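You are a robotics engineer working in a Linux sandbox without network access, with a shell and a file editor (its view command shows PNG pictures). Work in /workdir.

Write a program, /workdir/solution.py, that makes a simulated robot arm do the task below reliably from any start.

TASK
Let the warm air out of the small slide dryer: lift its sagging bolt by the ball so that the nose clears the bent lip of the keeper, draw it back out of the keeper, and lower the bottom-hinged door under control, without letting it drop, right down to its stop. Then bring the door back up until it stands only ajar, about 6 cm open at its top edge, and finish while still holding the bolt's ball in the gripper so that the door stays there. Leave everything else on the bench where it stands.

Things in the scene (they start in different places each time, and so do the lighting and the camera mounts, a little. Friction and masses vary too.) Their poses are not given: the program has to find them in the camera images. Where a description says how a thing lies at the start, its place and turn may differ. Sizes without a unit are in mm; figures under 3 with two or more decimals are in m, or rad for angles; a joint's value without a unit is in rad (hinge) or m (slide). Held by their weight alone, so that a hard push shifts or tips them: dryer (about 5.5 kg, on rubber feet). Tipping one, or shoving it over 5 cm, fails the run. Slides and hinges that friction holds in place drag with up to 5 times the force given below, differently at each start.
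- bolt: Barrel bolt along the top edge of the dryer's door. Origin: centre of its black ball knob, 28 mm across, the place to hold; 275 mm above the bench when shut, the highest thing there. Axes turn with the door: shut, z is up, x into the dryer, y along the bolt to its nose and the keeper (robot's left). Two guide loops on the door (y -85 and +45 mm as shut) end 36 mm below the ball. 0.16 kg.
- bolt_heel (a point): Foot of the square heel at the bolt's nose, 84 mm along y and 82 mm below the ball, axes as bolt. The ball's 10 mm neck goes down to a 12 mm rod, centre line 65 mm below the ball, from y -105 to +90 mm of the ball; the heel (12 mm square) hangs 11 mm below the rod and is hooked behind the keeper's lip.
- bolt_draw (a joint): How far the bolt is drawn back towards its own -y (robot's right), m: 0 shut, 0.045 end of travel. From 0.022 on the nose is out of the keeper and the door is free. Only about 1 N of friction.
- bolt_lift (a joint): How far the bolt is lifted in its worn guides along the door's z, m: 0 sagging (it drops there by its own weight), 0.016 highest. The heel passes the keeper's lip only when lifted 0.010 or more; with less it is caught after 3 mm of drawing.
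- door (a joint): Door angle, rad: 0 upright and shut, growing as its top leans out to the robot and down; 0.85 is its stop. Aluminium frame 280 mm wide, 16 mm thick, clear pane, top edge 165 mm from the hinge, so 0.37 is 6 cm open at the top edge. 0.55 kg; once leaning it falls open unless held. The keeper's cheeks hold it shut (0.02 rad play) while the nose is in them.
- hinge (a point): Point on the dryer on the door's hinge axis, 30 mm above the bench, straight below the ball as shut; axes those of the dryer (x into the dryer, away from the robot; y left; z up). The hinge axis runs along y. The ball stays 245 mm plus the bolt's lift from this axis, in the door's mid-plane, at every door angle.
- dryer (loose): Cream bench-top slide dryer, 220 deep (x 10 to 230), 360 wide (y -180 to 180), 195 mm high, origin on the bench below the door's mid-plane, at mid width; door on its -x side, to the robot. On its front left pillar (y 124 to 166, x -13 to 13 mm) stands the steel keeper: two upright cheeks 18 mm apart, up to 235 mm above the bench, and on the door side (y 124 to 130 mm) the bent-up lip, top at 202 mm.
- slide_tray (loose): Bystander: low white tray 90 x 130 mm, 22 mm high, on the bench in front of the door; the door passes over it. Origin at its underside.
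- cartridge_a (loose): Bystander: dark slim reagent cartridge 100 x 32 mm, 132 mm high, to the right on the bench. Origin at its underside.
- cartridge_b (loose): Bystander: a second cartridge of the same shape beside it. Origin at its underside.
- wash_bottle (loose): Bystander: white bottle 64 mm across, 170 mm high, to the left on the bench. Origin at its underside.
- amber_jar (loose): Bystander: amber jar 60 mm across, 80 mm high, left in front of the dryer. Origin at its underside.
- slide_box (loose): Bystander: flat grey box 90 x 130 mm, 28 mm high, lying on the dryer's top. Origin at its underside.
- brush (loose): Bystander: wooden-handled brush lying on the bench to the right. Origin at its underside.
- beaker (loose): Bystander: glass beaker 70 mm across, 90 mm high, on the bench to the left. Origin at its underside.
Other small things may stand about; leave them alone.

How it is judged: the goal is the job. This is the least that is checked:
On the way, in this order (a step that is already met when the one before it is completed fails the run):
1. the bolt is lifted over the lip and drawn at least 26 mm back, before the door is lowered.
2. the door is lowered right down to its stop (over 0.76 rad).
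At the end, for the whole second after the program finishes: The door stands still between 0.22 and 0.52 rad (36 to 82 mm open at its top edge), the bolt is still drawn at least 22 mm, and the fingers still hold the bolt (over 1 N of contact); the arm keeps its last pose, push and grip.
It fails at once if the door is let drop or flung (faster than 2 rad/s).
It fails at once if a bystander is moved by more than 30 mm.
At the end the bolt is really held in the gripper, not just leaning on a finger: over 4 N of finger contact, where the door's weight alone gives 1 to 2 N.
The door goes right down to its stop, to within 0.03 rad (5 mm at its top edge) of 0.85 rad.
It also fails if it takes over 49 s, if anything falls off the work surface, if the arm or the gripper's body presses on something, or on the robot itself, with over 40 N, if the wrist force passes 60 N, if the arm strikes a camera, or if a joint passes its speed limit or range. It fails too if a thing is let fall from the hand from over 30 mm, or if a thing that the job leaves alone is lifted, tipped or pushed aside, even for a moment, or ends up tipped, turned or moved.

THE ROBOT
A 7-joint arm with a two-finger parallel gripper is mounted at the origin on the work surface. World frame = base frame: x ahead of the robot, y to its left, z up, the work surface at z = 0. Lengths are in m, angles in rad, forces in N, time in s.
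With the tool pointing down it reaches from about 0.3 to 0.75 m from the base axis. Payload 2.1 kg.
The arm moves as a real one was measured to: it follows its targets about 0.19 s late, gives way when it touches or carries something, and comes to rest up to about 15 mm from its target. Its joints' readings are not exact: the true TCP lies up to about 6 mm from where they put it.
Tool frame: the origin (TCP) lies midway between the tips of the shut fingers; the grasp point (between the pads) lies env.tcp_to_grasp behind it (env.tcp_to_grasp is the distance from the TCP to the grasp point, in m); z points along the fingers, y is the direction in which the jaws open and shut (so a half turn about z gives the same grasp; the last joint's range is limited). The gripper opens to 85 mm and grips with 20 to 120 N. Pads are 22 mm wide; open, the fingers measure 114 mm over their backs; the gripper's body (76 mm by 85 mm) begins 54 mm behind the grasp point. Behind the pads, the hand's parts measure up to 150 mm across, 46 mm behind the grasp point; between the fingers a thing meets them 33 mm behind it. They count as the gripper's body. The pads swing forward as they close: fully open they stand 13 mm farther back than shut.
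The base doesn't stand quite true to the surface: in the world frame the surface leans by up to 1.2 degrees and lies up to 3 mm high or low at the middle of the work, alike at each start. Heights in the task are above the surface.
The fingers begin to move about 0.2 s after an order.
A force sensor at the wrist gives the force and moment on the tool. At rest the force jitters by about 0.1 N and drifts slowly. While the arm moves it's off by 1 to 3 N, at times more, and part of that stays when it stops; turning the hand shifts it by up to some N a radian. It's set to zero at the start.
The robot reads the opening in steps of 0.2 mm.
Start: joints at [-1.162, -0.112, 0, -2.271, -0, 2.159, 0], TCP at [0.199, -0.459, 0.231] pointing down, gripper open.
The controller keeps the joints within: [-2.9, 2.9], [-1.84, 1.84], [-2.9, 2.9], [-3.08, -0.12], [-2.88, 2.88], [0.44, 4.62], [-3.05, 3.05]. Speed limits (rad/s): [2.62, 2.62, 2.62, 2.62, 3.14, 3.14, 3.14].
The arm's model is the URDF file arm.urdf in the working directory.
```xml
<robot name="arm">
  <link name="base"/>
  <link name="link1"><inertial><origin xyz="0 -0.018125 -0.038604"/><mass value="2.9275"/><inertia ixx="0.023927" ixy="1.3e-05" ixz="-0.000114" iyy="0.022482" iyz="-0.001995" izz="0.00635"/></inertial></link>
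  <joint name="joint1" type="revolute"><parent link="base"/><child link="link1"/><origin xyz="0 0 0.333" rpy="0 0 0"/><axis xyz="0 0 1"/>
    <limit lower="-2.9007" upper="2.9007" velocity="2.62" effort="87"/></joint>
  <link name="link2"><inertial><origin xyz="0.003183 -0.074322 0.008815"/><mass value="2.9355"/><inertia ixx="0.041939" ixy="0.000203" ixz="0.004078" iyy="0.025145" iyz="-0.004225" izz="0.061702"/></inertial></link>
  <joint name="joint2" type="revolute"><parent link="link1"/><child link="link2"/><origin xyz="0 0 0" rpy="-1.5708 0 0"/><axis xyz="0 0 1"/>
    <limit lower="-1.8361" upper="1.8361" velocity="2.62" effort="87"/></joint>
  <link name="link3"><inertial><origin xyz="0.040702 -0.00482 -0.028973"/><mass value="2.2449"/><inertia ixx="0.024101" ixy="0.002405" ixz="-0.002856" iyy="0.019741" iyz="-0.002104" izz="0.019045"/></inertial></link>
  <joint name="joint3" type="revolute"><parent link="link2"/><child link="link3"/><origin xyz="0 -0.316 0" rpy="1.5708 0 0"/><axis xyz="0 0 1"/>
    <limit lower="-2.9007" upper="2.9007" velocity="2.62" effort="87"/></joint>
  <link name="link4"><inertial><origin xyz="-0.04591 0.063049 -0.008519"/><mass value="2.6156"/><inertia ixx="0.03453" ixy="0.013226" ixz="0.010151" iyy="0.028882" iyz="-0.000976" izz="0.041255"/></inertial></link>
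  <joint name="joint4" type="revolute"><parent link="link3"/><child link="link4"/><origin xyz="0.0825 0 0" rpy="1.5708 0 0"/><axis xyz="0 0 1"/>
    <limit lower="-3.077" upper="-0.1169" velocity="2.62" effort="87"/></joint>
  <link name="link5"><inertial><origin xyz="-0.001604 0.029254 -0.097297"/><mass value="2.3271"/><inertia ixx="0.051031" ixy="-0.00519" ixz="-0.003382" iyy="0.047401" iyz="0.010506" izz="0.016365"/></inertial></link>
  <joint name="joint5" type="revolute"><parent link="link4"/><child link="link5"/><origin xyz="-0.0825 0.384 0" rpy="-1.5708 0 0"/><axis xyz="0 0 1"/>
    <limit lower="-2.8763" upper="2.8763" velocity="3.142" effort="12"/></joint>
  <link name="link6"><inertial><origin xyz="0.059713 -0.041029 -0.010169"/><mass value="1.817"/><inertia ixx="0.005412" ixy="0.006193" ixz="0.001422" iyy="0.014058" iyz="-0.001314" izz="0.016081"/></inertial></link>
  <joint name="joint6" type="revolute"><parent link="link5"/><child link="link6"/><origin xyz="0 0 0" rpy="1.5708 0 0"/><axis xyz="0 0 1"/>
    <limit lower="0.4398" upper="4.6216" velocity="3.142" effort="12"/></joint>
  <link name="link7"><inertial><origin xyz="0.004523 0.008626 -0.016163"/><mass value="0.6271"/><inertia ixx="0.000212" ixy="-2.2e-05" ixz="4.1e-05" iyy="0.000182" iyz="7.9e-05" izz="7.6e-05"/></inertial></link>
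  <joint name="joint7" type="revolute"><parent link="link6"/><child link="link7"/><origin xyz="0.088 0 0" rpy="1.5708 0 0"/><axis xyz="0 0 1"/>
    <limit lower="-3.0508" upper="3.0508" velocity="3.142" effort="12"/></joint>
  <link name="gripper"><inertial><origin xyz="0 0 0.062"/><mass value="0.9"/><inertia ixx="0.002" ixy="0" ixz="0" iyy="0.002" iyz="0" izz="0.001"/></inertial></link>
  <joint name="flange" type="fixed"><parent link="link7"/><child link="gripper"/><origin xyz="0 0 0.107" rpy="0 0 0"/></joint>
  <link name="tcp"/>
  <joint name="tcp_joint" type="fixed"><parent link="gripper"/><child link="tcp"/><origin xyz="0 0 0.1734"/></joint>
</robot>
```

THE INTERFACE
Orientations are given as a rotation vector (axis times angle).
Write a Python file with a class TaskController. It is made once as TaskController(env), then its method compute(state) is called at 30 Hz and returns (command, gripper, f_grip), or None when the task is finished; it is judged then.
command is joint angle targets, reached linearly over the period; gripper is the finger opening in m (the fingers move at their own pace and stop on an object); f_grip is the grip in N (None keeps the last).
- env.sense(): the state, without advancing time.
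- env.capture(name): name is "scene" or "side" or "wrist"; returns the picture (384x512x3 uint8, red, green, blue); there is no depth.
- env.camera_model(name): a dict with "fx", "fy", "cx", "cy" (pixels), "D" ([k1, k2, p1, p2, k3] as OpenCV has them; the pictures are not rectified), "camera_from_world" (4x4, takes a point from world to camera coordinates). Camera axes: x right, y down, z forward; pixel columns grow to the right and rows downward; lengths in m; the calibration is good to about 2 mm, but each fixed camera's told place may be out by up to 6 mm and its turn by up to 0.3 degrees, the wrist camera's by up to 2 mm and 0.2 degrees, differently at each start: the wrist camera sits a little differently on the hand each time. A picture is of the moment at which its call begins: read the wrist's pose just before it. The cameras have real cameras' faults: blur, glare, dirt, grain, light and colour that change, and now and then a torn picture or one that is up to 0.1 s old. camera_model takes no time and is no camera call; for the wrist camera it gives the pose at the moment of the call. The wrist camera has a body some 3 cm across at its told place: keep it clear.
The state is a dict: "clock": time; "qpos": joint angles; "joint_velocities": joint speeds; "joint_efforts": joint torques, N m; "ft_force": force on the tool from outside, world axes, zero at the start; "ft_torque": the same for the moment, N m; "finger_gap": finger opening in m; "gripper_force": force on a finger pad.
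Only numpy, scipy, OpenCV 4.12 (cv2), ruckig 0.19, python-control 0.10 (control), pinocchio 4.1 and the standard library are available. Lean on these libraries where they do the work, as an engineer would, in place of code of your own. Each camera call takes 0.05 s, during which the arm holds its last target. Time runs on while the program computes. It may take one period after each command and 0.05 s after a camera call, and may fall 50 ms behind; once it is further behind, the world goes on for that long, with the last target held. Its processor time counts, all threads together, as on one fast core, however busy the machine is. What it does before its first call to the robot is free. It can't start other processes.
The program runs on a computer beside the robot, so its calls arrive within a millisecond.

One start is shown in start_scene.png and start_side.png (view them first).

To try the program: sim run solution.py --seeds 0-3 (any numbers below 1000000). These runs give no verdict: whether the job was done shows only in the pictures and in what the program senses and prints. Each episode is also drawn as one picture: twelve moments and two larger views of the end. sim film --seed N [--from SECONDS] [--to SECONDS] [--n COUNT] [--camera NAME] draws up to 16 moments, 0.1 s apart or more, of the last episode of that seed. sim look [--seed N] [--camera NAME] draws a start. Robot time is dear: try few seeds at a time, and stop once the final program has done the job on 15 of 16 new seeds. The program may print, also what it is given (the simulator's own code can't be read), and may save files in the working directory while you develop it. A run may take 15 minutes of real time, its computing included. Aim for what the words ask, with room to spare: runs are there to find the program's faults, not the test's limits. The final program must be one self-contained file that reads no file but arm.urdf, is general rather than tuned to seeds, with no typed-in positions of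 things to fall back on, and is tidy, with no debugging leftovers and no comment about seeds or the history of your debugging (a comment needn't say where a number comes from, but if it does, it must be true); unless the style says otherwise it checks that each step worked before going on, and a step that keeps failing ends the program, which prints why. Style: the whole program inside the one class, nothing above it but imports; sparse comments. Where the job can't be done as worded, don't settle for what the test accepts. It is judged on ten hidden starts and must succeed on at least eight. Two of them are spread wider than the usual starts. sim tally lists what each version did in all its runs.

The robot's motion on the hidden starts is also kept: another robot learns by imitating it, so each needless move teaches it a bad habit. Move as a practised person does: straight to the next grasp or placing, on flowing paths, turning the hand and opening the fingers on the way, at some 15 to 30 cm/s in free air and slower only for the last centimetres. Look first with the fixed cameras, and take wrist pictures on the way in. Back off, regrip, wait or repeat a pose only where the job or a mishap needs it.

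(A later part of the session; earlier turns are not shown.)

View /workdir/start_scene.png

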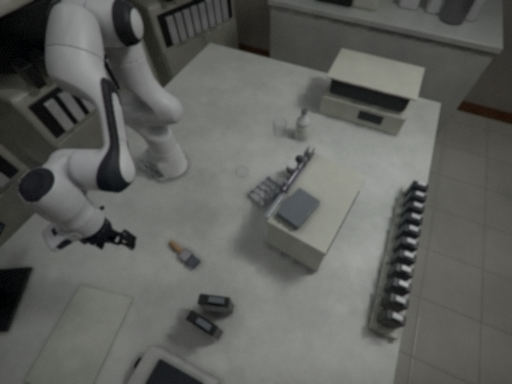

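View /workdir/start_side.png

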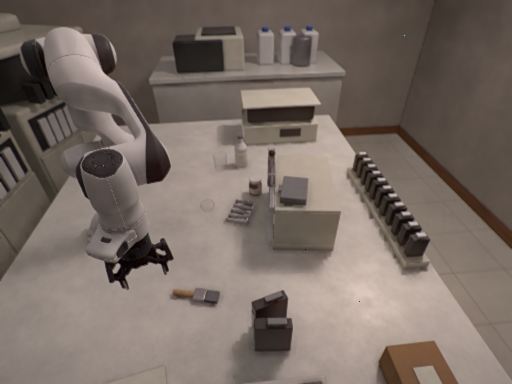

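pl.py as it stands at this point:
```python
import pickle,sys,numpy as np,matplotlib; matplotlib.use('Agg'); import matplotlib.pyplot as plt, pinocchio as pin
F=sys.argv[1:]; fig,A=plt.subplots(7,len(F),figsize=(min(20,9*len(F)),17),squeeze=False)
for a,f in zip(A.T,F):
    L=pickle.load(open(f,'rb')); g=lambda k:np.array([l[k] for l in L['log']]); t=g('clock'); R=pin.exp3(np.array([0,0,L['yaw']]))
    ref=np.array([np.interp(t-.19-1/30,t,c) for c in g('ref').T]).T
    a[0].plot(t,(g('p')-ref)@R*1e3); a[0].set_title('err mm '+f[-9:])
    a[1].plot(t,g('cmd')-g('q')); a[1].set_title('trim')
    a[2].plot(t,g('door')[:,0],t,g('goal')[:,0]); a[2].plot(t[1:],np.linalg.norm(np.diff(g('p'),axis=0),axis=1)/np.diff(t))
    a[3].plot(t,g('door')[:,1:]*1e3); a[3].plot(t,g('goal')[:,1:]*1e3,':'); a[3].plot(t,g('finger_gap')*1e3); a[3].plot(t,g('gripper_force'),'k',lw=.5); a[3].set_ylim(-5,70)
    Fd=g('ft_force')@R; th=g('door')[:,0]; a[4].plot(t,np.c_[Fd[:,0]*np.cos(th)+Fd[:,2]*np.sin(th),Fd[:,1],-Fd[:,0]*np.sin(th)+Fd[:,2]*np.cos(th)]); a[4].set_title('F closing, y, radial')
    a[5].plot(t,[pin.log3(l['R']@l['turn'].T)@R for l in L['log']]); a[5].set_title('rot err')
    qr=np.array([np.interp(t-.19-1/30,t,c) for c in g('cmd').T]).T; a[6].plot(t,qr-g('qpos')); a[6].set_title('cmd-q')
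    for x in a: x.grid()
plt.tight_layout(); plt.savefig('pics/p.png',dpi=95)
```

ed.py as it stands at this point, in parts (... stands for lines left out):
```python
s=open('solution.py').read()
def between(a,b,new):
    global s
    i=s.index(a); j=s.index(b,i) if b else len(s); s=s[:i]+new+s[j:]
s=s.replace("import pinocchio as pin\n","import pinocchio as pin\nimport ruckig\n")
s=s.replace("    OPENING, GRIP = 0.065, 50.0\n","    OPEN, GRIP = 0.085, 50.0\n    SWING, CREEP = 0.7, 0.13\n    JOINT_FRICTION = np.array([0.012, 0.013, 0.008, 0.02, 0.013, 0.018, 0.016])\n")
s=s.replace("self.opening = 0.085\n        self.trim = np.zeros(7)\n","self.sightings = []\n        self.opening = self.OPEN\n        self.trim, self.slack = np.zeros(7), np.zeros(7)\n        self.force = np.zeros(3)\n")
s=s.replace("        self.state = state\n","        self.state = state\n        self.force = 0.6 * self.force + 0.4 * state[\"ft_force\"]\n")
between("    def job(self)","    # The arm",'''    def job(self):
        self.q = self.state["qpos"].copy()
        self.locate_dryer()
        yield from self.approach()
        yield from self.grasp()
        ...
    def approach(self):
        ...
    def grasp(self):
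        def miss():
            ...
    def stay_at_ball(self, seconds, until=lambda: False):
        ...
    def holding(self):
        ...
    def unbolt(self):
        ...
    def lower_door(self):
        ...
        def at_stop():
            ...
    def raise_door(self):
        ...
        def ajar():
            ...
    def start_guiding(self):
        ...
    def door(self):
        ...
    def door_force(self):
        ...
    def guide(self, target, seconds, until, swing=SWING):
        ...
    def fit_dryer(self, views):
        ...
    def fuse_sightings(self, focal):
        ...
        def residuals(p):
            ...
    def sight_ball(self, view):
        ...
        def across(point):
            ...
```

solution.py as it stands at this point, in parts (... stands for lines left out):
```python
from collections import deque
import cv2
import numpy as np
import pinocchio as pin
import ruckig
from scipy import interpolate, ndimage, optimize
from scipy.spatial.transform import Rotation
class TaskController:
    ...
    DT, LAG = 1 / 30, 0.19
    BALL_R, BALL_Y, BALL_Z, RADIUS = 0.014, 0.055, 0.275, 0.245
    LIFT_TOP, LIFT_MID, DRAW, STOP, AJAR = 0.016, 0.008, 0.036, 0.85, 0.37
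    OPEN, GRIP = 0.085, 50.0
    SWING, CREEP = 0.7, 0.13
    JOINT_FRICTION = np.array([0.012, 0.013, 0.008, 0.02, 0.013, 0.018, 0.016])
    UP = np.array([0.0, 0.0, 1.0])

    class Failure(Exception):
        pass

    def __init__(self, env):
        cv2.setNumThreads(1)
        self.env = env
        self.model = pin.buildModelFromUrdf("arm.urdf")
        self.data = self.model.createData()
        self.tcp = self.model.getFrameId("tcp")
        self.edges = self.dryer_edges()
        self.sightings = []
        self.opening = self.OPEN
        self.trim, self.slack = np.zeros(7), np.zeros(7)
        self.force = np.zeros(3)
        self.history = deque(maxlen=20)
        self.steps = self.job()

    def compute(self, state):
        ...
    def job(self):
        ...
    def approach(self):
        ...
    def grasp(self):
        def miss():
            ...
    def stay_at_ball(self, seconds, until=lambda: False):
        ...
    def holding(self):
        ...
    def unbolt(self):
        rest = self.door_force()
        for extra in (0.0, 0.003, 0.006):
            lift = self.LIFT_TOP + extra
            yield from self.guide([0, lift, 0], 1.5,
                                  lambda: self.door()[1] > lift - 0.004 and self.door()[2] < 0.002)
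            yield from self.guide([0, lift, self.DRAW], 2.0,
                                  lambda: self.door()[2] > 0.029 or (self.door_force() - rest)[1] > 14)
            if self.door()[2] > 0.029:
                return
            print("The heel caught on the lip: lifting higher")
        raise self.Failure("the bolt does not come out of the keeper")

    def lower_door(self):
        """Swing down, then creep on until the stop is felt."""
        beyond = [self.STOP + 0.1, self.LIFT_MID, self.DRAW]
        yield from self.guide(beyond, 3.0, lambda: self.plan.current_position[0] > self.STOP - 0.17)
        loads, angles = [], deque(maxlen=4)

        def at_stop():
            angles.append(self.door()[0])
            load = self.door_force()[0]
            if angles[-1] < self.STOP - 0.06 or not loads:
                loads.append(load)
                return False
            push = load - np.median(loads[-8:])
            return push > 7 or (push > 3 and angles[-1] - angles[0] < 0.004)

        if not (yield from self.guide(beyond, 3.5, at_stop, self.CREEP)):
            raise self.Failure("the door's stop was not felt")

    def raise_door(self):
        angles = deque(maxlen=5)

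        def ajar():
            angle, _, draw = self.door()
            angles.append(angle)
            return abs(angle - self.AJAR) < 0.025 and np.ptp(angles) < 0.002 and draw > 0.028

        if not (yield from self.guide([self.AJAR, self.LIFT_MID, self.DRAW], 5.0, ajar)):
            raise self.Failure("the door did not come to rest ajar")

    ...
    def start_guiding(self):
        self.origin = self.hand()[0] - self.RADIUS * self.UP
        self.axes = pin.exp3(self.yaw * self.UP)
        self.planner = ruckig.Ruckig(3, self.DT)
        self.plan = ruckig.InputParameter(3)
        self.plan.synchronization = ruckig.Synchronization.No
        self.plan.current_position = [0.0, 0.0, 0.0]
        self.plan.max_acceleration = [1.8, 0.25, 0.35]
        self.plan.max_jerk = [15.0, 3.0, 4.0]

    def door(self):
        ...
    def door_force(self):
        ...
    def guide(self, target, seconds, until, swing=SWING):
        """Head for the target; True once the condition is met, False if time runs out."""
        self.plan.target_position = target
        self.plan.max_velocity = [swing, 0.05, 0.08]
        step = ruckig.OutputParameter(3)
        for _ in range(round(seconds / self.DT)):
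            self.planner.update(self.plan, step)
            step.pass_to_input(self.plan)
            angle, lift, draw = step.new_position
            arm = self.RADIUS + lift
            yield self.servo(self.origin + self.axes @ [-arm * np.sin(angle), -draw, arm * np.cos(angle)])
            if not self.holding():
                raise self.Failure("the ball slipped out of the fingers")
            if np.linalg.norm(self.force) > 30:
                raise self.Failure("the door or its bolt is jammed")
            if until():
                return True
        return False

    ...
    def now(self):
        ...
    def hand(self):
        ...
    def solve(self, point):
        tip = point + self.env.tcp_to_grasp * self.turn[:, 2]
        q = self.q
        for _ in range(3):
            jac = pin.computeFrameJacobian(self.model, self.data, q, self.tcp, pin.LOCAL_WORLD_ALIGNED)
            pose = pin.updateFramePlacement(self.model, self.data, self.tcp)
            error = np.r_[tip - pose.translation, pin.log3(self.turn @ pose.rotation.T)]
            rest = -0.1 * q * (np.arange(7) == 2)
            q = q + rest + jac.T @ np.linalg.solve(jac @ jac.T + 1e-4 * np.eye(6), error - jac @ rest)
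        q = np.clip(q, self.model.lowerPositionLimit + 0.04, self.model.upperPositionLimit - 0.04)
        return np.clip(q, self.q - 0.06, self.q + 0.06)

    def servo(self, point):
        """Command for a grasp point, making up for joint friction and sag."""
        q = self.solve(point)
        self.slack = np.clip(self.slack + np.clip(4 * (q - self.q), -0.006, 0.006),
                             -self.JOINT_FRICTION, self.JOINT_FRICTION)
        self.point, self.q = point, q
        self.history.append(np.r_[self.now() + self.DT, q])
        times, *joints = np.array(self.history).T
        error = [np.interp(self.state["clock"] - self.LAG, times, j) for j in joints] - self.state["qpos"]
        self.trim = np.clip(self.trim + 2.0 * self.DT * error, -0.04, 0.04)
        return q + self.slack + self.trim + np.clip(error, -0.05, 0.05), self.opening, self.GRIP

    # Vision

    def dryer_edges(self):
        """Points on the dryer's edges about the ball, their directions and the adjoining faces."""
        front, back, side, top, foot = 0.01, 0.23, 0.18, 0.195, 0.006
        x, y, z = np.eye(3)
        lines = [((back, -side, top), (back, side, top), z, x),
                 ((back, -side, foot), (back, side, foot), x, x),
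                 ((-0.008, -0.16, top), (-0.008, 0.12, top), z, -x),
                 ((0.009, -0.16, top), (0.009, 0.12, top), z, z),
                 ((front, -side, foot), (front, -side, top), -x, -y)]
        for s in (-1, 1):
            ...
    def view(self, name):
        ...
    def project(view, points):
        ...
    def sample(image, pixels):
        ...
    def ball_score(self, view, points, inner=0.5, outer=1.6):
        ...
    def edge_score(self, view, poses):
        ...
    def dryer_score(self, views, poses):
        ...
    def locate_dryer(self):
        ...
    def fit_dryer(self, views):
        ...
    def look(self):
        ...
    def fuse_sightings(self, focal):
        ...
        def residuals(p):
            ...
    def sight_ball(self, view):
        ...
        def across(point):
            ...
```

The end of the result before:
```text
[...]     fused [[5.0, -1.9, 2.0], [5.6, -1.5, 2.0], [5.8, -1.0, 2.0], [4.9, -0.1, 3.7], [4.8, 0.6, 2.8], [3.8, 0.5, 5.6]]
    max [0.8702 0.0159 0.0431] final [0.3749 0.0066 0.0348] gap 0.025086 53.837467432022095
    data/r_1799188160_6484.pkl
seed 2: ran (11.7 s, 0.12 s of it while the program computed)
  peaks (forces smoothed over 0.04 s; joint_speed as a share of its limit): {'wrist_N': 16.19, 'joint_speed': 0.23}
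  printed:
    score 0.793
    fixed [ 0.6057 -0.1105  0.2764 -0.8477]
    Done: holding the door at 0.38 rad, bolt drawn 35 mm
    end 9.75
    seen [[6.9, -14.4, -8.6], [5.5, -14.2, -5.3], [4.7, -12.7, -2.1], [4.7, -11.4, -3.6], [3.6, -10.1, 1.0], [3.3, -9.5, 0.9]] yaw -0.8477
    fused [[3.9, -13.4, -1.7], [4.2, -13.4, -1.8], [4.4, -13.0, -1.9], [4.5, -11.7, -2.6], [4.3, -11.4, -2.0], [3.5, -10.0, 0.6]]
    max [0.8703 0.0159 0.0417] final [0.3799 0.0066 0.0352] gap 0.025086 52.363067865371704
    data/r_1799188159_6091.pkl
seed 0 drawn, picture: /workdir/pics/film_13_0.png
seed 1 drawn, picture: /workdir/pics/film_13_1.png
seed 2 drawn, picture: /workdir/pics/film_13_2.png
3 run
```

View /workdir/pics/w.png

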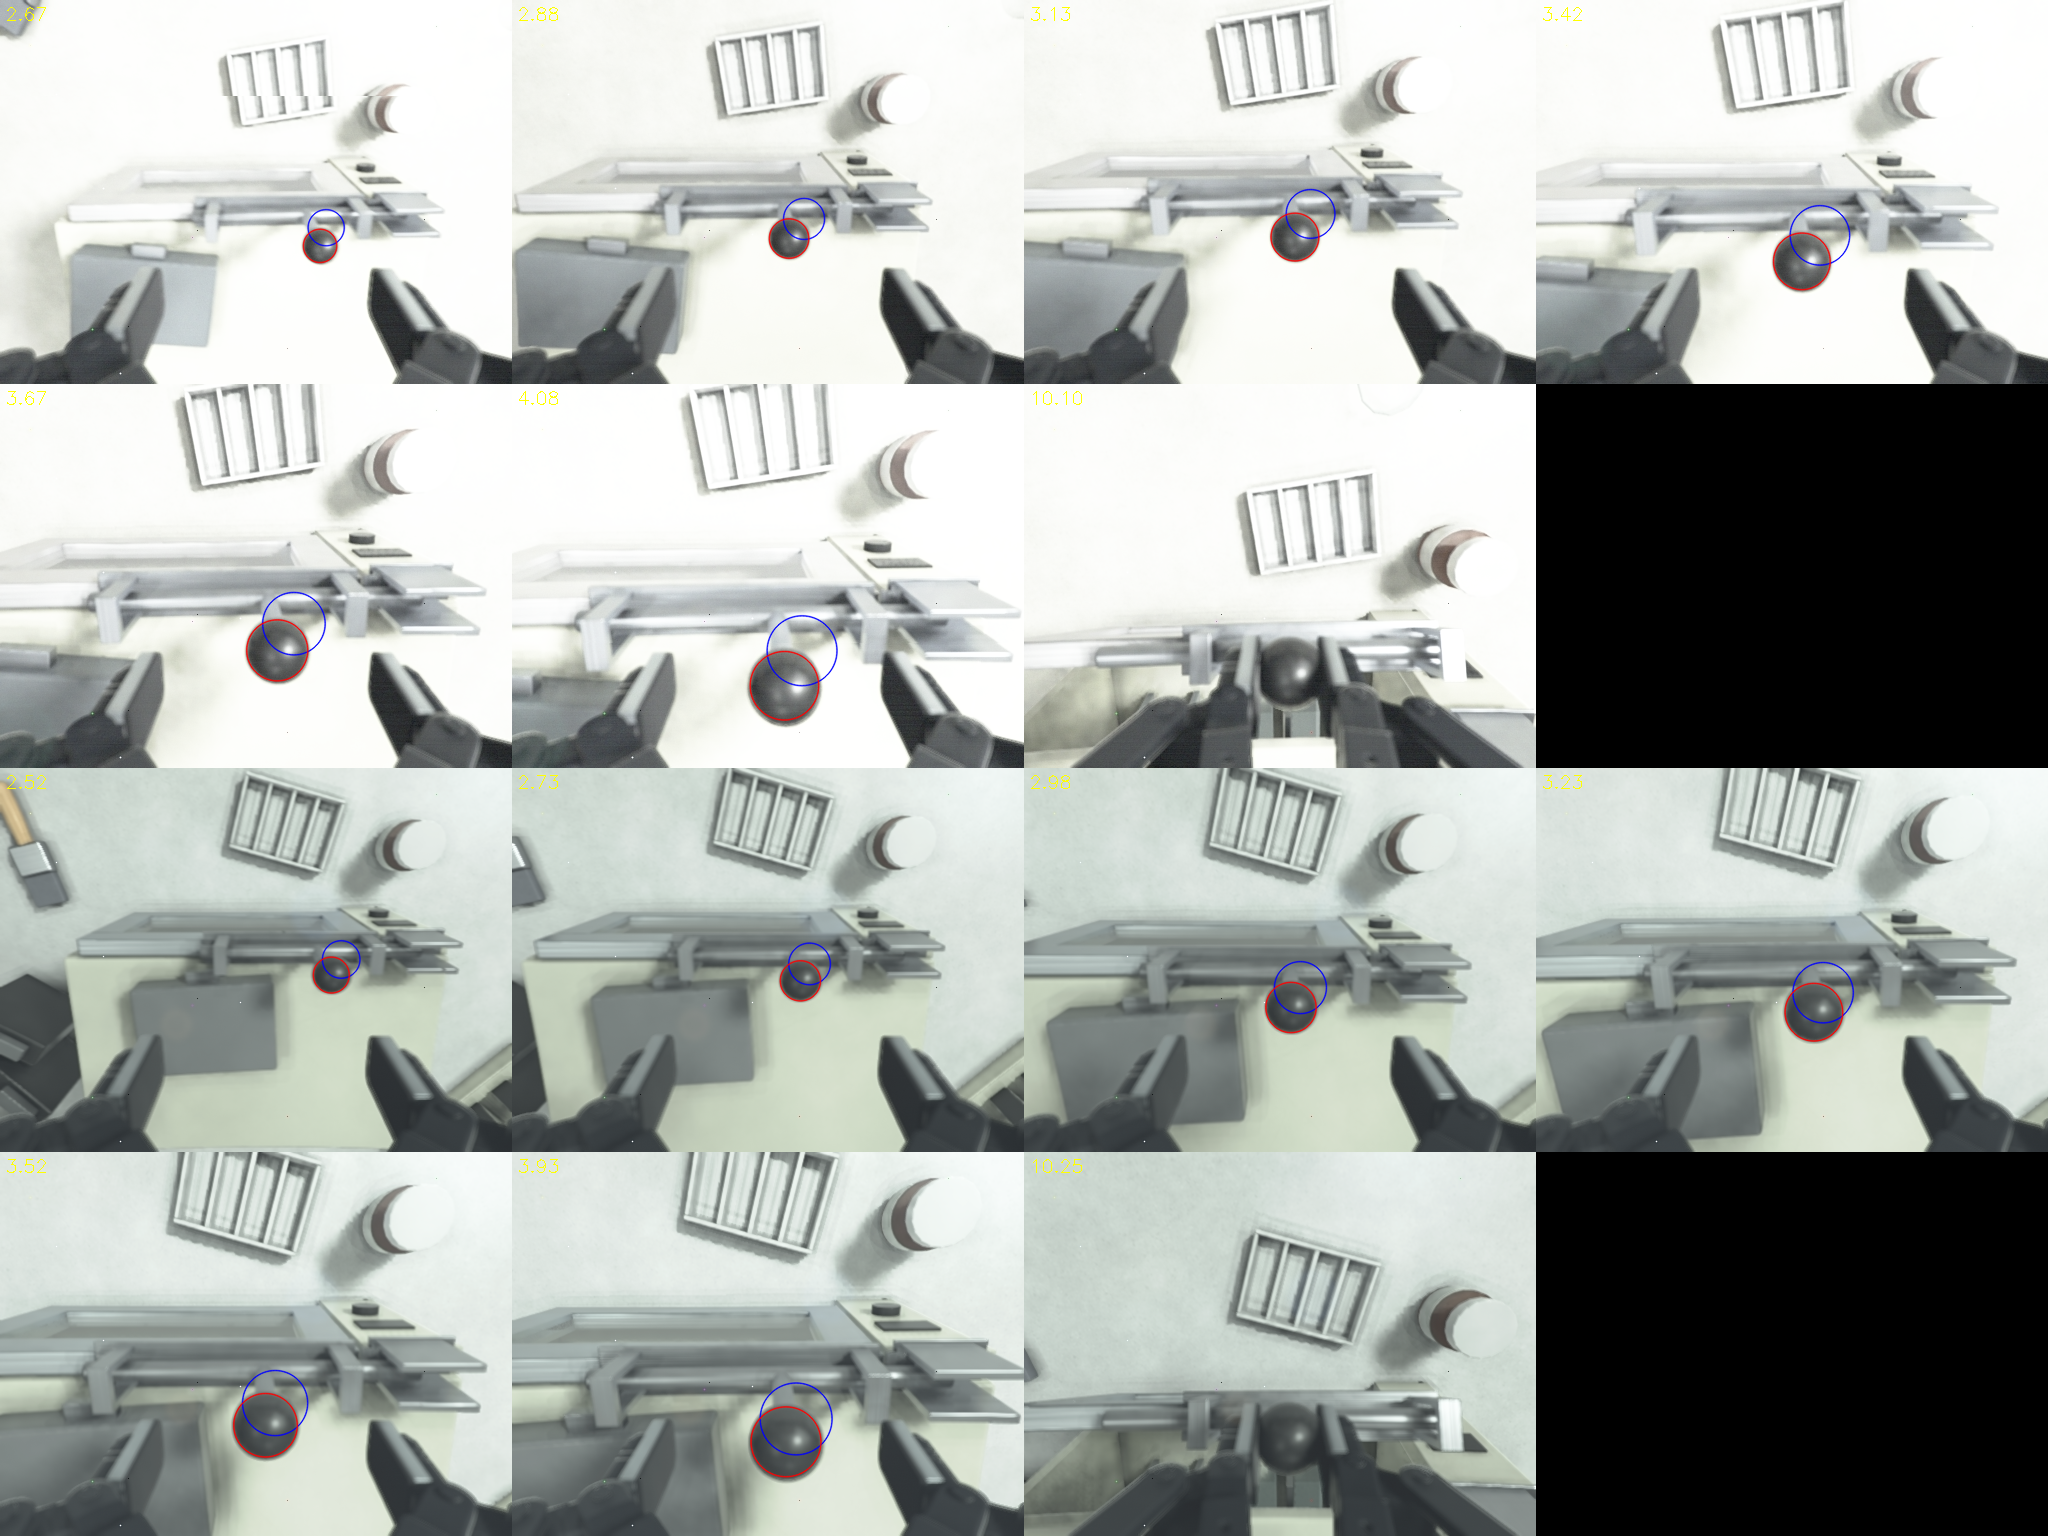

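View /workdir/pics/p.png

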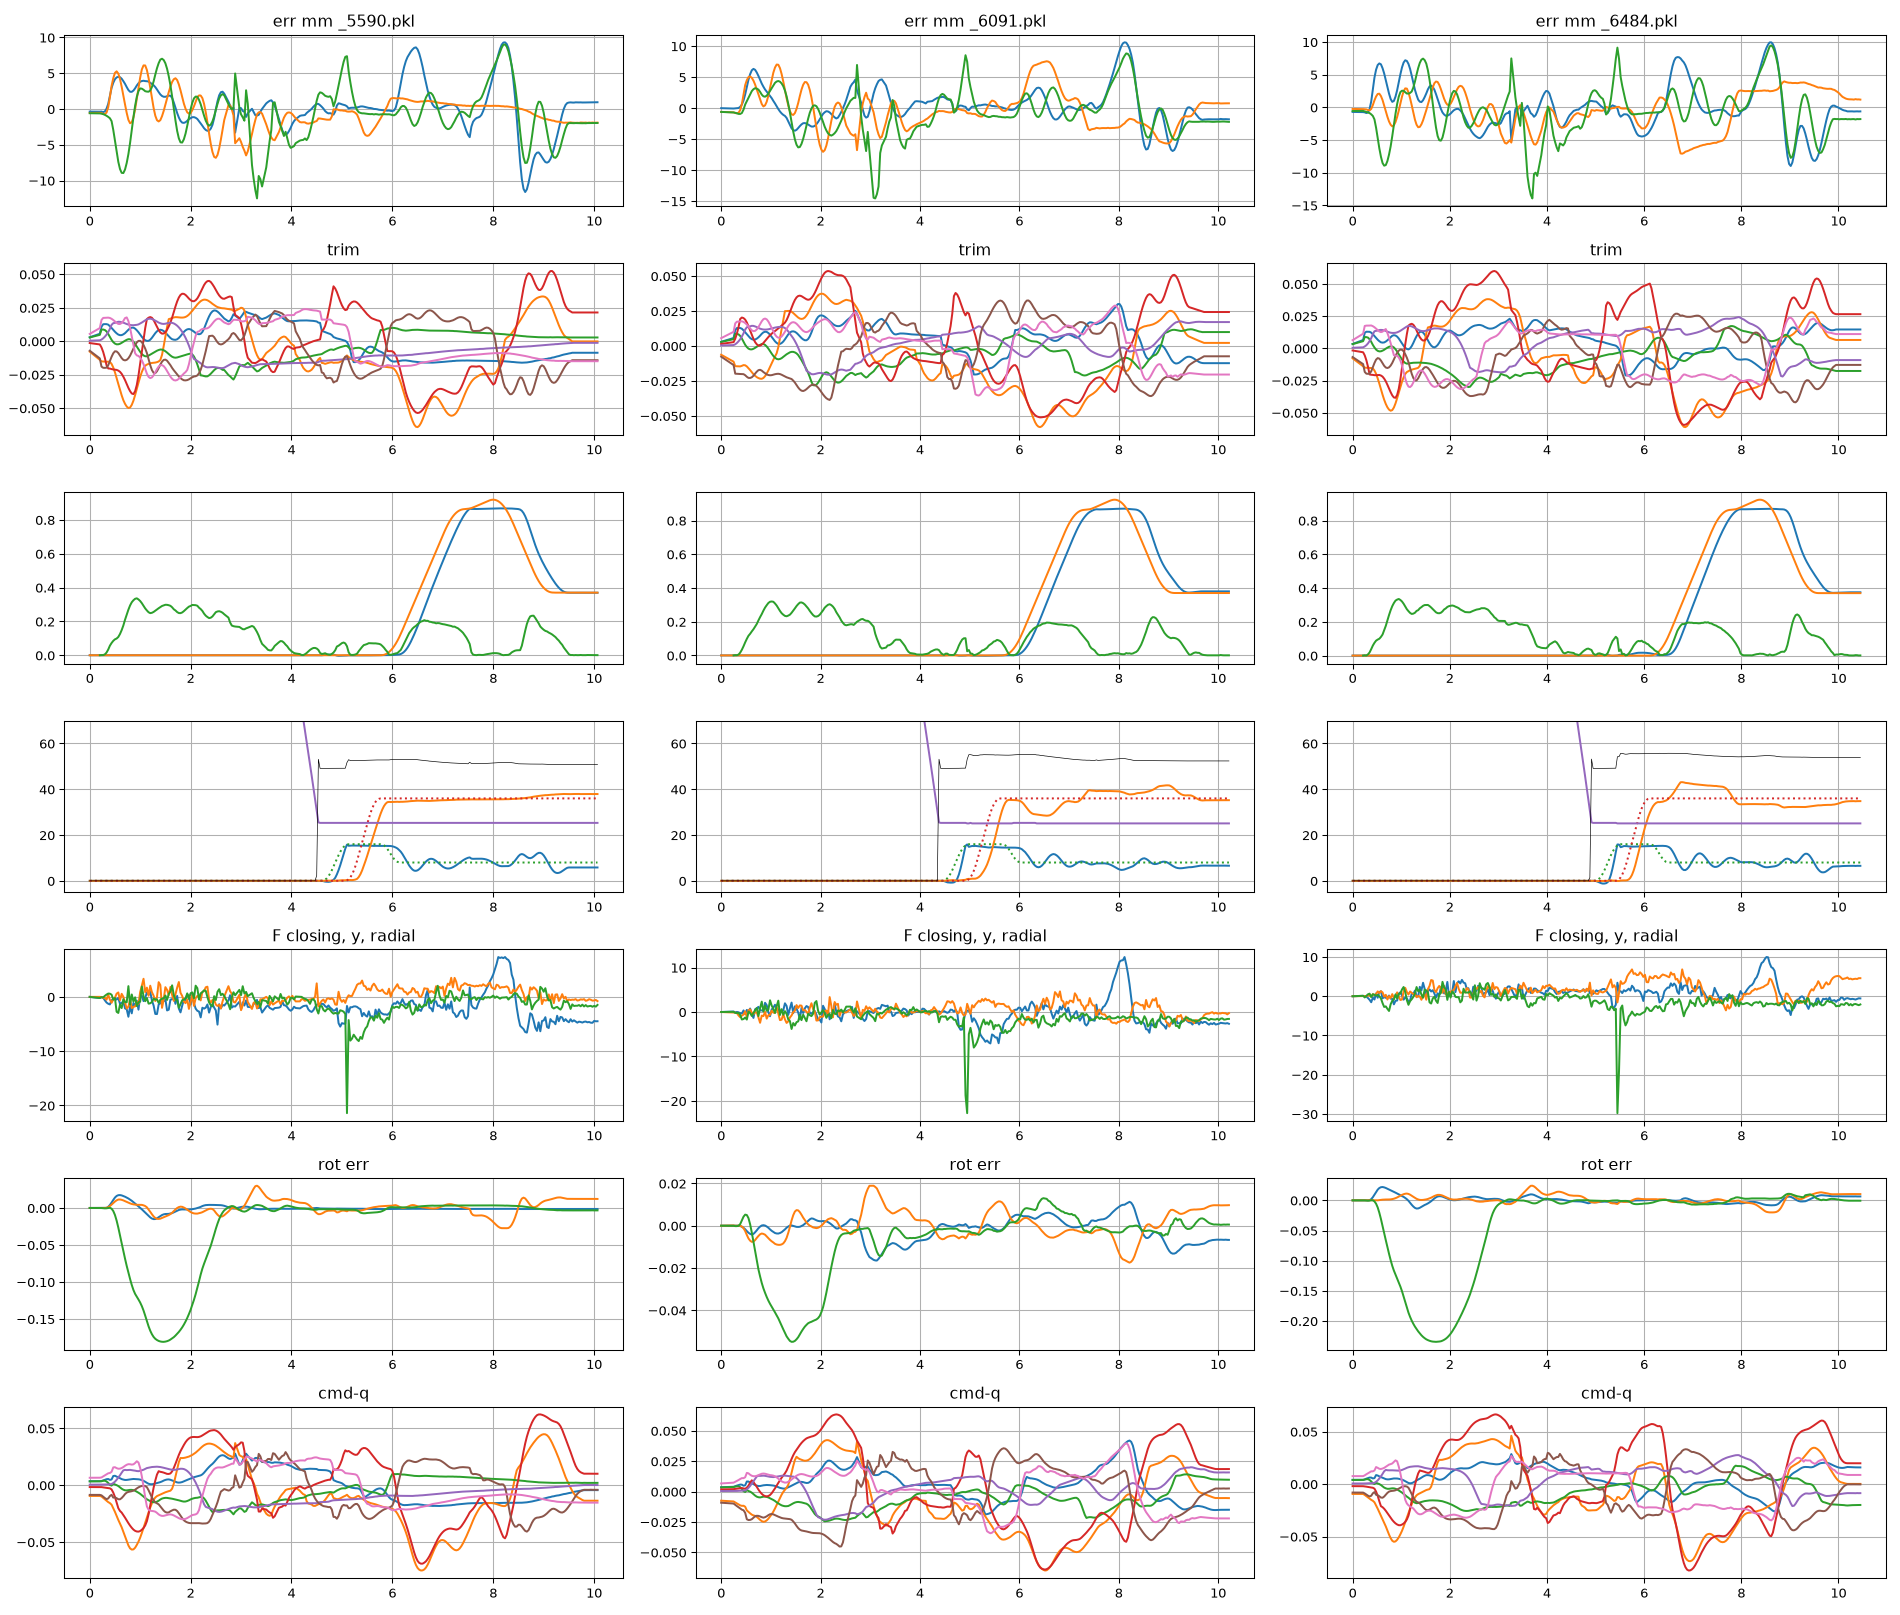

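```bash
cd /workdir; cat > mdl.py <<'E'
import pickle,glob,numpy as np,pinocchio as pin
from scipy import optimize
np.set_printoptions(precision=3,suppress=True,linewidth=170)
m=pin.buildModelFromUrdf('arm.urdf'); d=m.createData(); fid=m.getFrameId('tcp')
Ls=[pickle.load(open(f,'rb')) for f in sorted(glob.glob('data/r_*')+glob.glob('old/r_*'))]
h=.004; T=np.arange(0,4.3,h); D=[]
for L in Ls:
    g=lambda k:np.array([l[k] for l in L['log']]); t=g('clock'); I=lambda tt,x:np.array([np.interp(T,tt,c) for c in x.T]).T
    q=I(t,g('qpos')); c=g('cmd'); tt=np.c_[t[1:]-1/30+1e-5,t[1:]].ravel(); cc=np.stack([np.vstack([q[:1],c[:-2]]),c[:-1]],1).reshape(-1,7)
    D.append((q,I(tt,cc),np.array([pin.crba(m,d,x).copy() for x in q]),np.array([pin.computeFrameJacobian(m,d,x,m.getFrameId('gripper'),pin.LOCAL_WORLD_ALIGNED) for x in q])))
Q,C,M,J=(np.stack(x,1) for x in zip(*D))
JL=J[...,:3,:].swapaxes(-1,-2)@J[...,:3,:]; JR=J[...,3:,:].swapaxes(-1,-2)@J[...,3:,:]
p0=np.r_[40,30,50,25,35,25,10, 4,6,5,5,3,2,1, 400,15,37,2, .8,.8,.6,.8,.5,.4,.3, .03,.15,.01]
def sim(p):
    K=np.diag(p[:7])+p[14]*JL+p[15]*JR; B=np.diag(p[7:14])+p[16]*JL+p[17]*JR; f=p[18:25]; MM=M+p[26]*np.eye(7)
    k=np.clip(np.arange(len(T))-p[25]/h,0,None); i=k.astype(int); a=(k-i)[:,None,None]; c=C[i]*(1-a)+C[np.minimum(i+1,len(T)-1)]*a
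    q=Q[0].copy(); v=0*q; o=[]
    for n in range(len(T)):
        o.append(q); F=(f/np.sqrt(v*v+p[27]**2))[...,None]*np.eye(7)
        v=np.linalg.solve(MM[n]+h*(B[n]+F),MM[n]@v[...,None]+h*K[n]@(c[n]-q)[...,None])[...,0]; q=q+h*v
    return np.array(o)
res=lambda x:np.r_[(sim(p0*np.exp(x))-Q)[::8].ravel()*1e3,3*x]
print(np.std(res(0*p0)))
r=optimize.least_squares(res,0*p0,max_nfev=25); p=p0*np.exp(r.x); print(np.std(r.fun)); print(p[:7],p[7:14],p[14:18],p[18:25],p[25:],sep='\n'); np.save('p.npy',p)
E
time python mdl.py
```

```text
14.604590110715408
2.2375014634152315
[33.01  28.967 36.241 15.007 44.807 17.148 11.988]
[4.597 7.696 3.841 3.506 4.451 2.024 1.584]
[390.73   19.08   38.169   2.606]
[0.852 0.695 0.45  0.693 1.141 0.489 0.473]
[0.062 0.032 0.001]

real	0m17.099s
user	0m20.766s
sys	0m1.079s
```

```bash
cd /workdir; cat > ed.py <<'E'
s=open('solution.py').read()
def between(a,b,new):
    global s
    i=s.index(a); j=s.index(b,i) if b else len(s); s=s[:i]+new+s[j:]
between("    DT, LAG","    class Failure",'''    DT = 1 / 30
    UP = np.array([0.0, 0.0, 1.0])
    BALL_R, BALL_Y, BALL_Z, RADIUS = 0.014, 0.055, 0.275, 0.245
    LIFT_CLEAR, LIFT_MID, DRAW, STOP, AJAR = 0.015, 0.008, 0.036, 0.85, 0.37
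    OPEN, GRIP = 0.085, 50.0
    SWING, CREEP = 0.7, 0.13

    # The arm's servo, fitted to recorded motion: per joint, then along and about the world's axes.
    STIFFNESS = np.diag([33, 29, 36, 17, 40, 18, 12]), np.diag([390] * 3 + [19] * 3)
    DAMPING = np.diag([4.6, 7.5, 3.8, 3.6, 4.0, 2.0, 1.5]), np.diag([38] * 3 + [2.6] * 3)
    FRICTION = np.array([0.8, 0.7, 0.45, 0.7, 0.9, 0.5, 0.45])
    DELAY, PREVIEW = 0.06, 0.12

''')
between("    def servo","    # Vision",'''    def servo(self, point):
        """Command that takes the hand through the point a moment later, despite lag, friction and sag."""
        self.point, self.q = point, self.solve(point)
        due, h = self.now() + self.DT, self.PREVIEW
        self.history.append(np.r_[due, self.q])
        times, *joints = np.array(self.history).T
        moments = [due - h, due - 2 * h, self.state["clock"] - h - self.DELAY]
        q, before, expected = np.array([np.interp(moments, times, j) for j in joints]).T
        speed, acceleration = (self.q - before) / (2 * h), (self.q - 2 * q + before) / h ** 2
        jac = pin.computeFrameJacobian(self.model, self.data, q, self.flange, pin.LOCAL_WORLD_ALIGNED)
        stiffness, damping = (joint + jac.T @ hand @ jac for joint, hand in (self.STIFFNESS, self.DAMPING))
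        error = expected - self.state["qpos"]
        torque = (pin.crba(self.model, self.data, q) @ acceleration + damping @ speed
                  + 0.8 * self.FRICTION * np.tanh((speed + 1.5 * error) / 0.015))
        self.trim = np.clip(self.trim + 1.5 * self.DT * error, -0.05, 0.05)
        command = q + np.linalg.solve(stiffness, torque) + self.trim
        return np.clip(command, *self.limits), self.opening, self.GRIP

''')
s=s.replace('self.tcp = self.model.getFrameId("tcp")','self.tcp, self.flange = self.model.getFrameId("tcp"), self.model.getFrameId("gripper")\n        self.limits = self.model.lowerPositionLimit + 0.04, self.model.upperPositionLimit - 0.04')
s=s.replace("        q = np.clip(q, self.model.lowerPositionLimit + 0.04, self.model.upperPositionLimit - 0.04)\n        return np.clip(q, self.q - 0.06, self.q + 0.06)","        return np.clip(np.clip(q, *self.limits), self.q - 0.08, self.q + 0.08)")
s=s.replace("self.trim, self.slack = np.zeros(7), np.zeros(7)","self.trim = np.zeros(7)")
s=s.replace("LIFT_TOP","LIFT_CLEAR").replace("> lift - 0.004","> lift - 0.0035")
between("        beyond = [","        loads, angles",'''        self.plan.target_velocity = [self.CREEP, 0.0, 0.0]
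        near = self.STOP - 0.03
        yield from self.guide([near, self.LIFT_MID, self.DRAW], 3.0,
                              lambda: self.plan.current_position[0] > near - 0.005)
        self.plan.target_velocity = [0.0, 0.0, 0.0]
        hanging = self.door_force()[0]
''')
between("        loads, angles","    def raise_door",'''        angles = deque([0.0], maxlen=4)

        def at_stop():
            angles.append(self.door()[0])
            push = self.door_force()[0] - hanging
            return angles[-1] > near - 0.02 and (push > 7 or (push > 2.5 and np.ptp(angles) < 0.004))

        if not (yield from self.guide([self.STOP + 0.1, self.LIFT_MID, self.DRAW], 3.0, at_stop, self.CREEP)):
            raise self.Failure("the door's stop was not felt")

''')
s=s.replace("[swing, 0.05, 0.08]","[swing, 0.04, 0.08]").replace("[1.8, 0.25, 0.35]","[1.6, 0.18, 0.35]")
open('solution.py','w').write(s)
E
python ed.py; sed -i 's/t-.19-1/t-.18-1/' pl.py
cat > off.py <<'E'
import numpy as np,pinocchio as pin,pickle,sys
from solution import TaskController as T
m=pin.buildModelFromUrdf('arm.urdf'); d=m.createData(); p=np.load('p.npy'); h=1/600
class E:
    tcp_to_grasp=.0187
    def __init__(s,fs): s.q=np.array([-1.162,-.111,0,-2.271,0,2.159,0]); s.v=0*s.q; s.t=0; s.C=[s.q]*37; s.gap=.085; s.op=[.085]*120; s.F=np.zeros(3); s.o=None; s.fs=fs; s.minsv=9
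    def sense(s): return dict(clock=s.t,qpos=s.q.copy(),joint_velocities=s.v,ft_force=s.F,finger_gap=s.gap,gripper_force=50.*(s.gap<.0254))
    def step(s,c,op,n):
        c0=s.C[-1]
        for i in range(n):
            s.C.append(c0+(c-c0)*(i+1)/n); s.op.append(op); s.gap=max(.0253,s.gap+np.clip(s.op[-120]-s.gap,-.14*h,.14*h))
            J=pin.computeFrameJacobian(m,d,s.q,m.getFrameId('gripper'),pin.LOCAL_WORLD_ALIGNED).copy(); Jt=pin.computeFrameJacobian(m,d,s.q,m.getFrameId('tcp'),pin.LOCAL_WORLD_ALIGNED)[:3]; x=pin.updateFramePlacement(m,d,m.getFrameId('tcp')).translation.copy()
            if s.gap<.0254:
                if s.o is None: s.o=x-[0,0,.245]
                R=pin.exp3(np.array([0,0,s.yaw])); a=(x-s.o)@R; th=np.arctan2(-a[0],a[2]); l=np.hypot(a[0],a[2])-.245; R=R@pin.exp3(np.array([0,-th,0])); w=Jt@s.v@R
                s.F=R@[3e3*(max(th-.86,0)+min(th,0))-3*np.sin(th),-3*np.tanh(w[1]/.004),2e4*(np.clip(l,0,.0155)-l)-1.6*np.cos(th)]
            JL,JR=J[:3].T@J[:3],J[3:].T@J[3:]; M=pin.crba(m,d,s.q)+p[26]*np.eye(7)
            K=np.diag(p[:7])+p[14]*JL+p[15]*JR; B=np.diag(p[7:14]+s.fs*p[18:25]/np.hypot(s.v,.001))+p[16]*JL+p[17]*JR
            s.v=np.linalg.solve(M+h*B,M@s.v+h*(K@(s.C[-37]-s.q)+Jt.T@s.F)); s.q=s.q+h*s.v; s.t+=h
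class C(T):
    def locate_dryer(s): s.ball=s.true+[-.008,.007,-.003]; s.env.step(s.env.C[-1],.085,120)
    def look(s): s.env.step(s.env.C[-1],s.opening,30); s.sightings.append(1); s.ball=s.true+np.random.randn(3)*.0008
def run(b,yaw,fs,f):
    e=E(fs); c=C(e); c.true=np.array(b); c.yaw=e.yaw=yaw; log=[]
    while 1:
        st=e.sense(); r=c.compute(st)
        if r is None: break
        log.append(dict(st,cmd=r[0],q=c.q,ref=c.point,p=c.hand()[0],R=c.hand()[1],turn=c.turn,door=c.door() if hasattr(c,'origin') else np.zeros(3),goal=np.array(c.plan.current_position if hasattr(c,'plan') else np.zeros(3))))
        e.step(r[0],r[1],20)
    Q=np.array([l['qpos'] for l in log]); print(b,yaw,round(e.t,1),'margin',np.minimum(Q-m.lowerPositionLimit,m.upperPositionLimit-Q).min().round(2),'q4max',Q[:,3].max().round(2),'v',abs(np.array([l['joint_velocities'] for l in log])).max().round(2))
    pickle.dump(dict(log=log,yaw=yaw),open(f,'wb'))
for b,y in (([.45,0,.275],0),([.78,.15,.275],0),([.76,.2,.275],-1),([.76,-.2,.275],1),([.48,-.2,.275],-1.1),([.48,.25,.275],1.1)): run(b,y,1,'/tmp/x')
run([.56,.02,.275],0,1,'/tmp/a.pkl'); run([.61,-.12,.275],-.85,.7,'/tmp/b.pkl'); run([.65,.09,.275],.55,1.4,'/tmp/c.pkl')
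E
python off.py; python pl.py /tmp/[abc].pkl
```

View /workdir/pics/p.png

```text
Stopped: the door's stop was not felt
[0.45, 0, 0.275] 0 10.8 margin 0.04 q4max -2.22 v 0.63
Done: holding the door at 0.37 rad, bolt drawn 36 mm
[0.78, 0.15, 0.275] 0 11.2 margin 0.75 q4max -1.29 v 0.87
Done: holding the door at 0.36 rad, bolt drawn 36 mm
[0.76, 0.2, 0.275] -1 11.1 margin 0.59 q4max -0.71 v 1.08
Stopped: the door or its bolt is jammed
[0.76, -0.2, 0.275] 1 7.0 margin 0.13 q4max -0.25 v 1.6
Done: holding the door at 0.36 rad, bolt drawn 36 mm
[0.48, -0.2, 0.275] -1.1 9.5 margin 0.3 q4max -2.0 v 0.53
Done: holding the door at 0.37 rad, bolt drawn 37 mm
[0.48, 0.25, 0.275] 1.1 10.9 margin 0.5 q4max -1.98 v 0.74
Done: holding the door at 0.37 rad, bolt drawn 37 mm
[0.56, 0.02, 0.275] 0 10.4 margin 0.31 q4max -1.91 v 0.66
Done: holding the door at 0.37 rad, bolt drawn 36 mm
[0.61, -0.12, 0.275] -0.85 9.9 margin 0.59 q4max -1.67 v 0.57
Done: holding the door at 0.37 rad, bolt drawn 34 mm
[0.65, 0.09, 0.275] 0.55 11.0 margin 0.71 q4max -1.59 v 0.74
```

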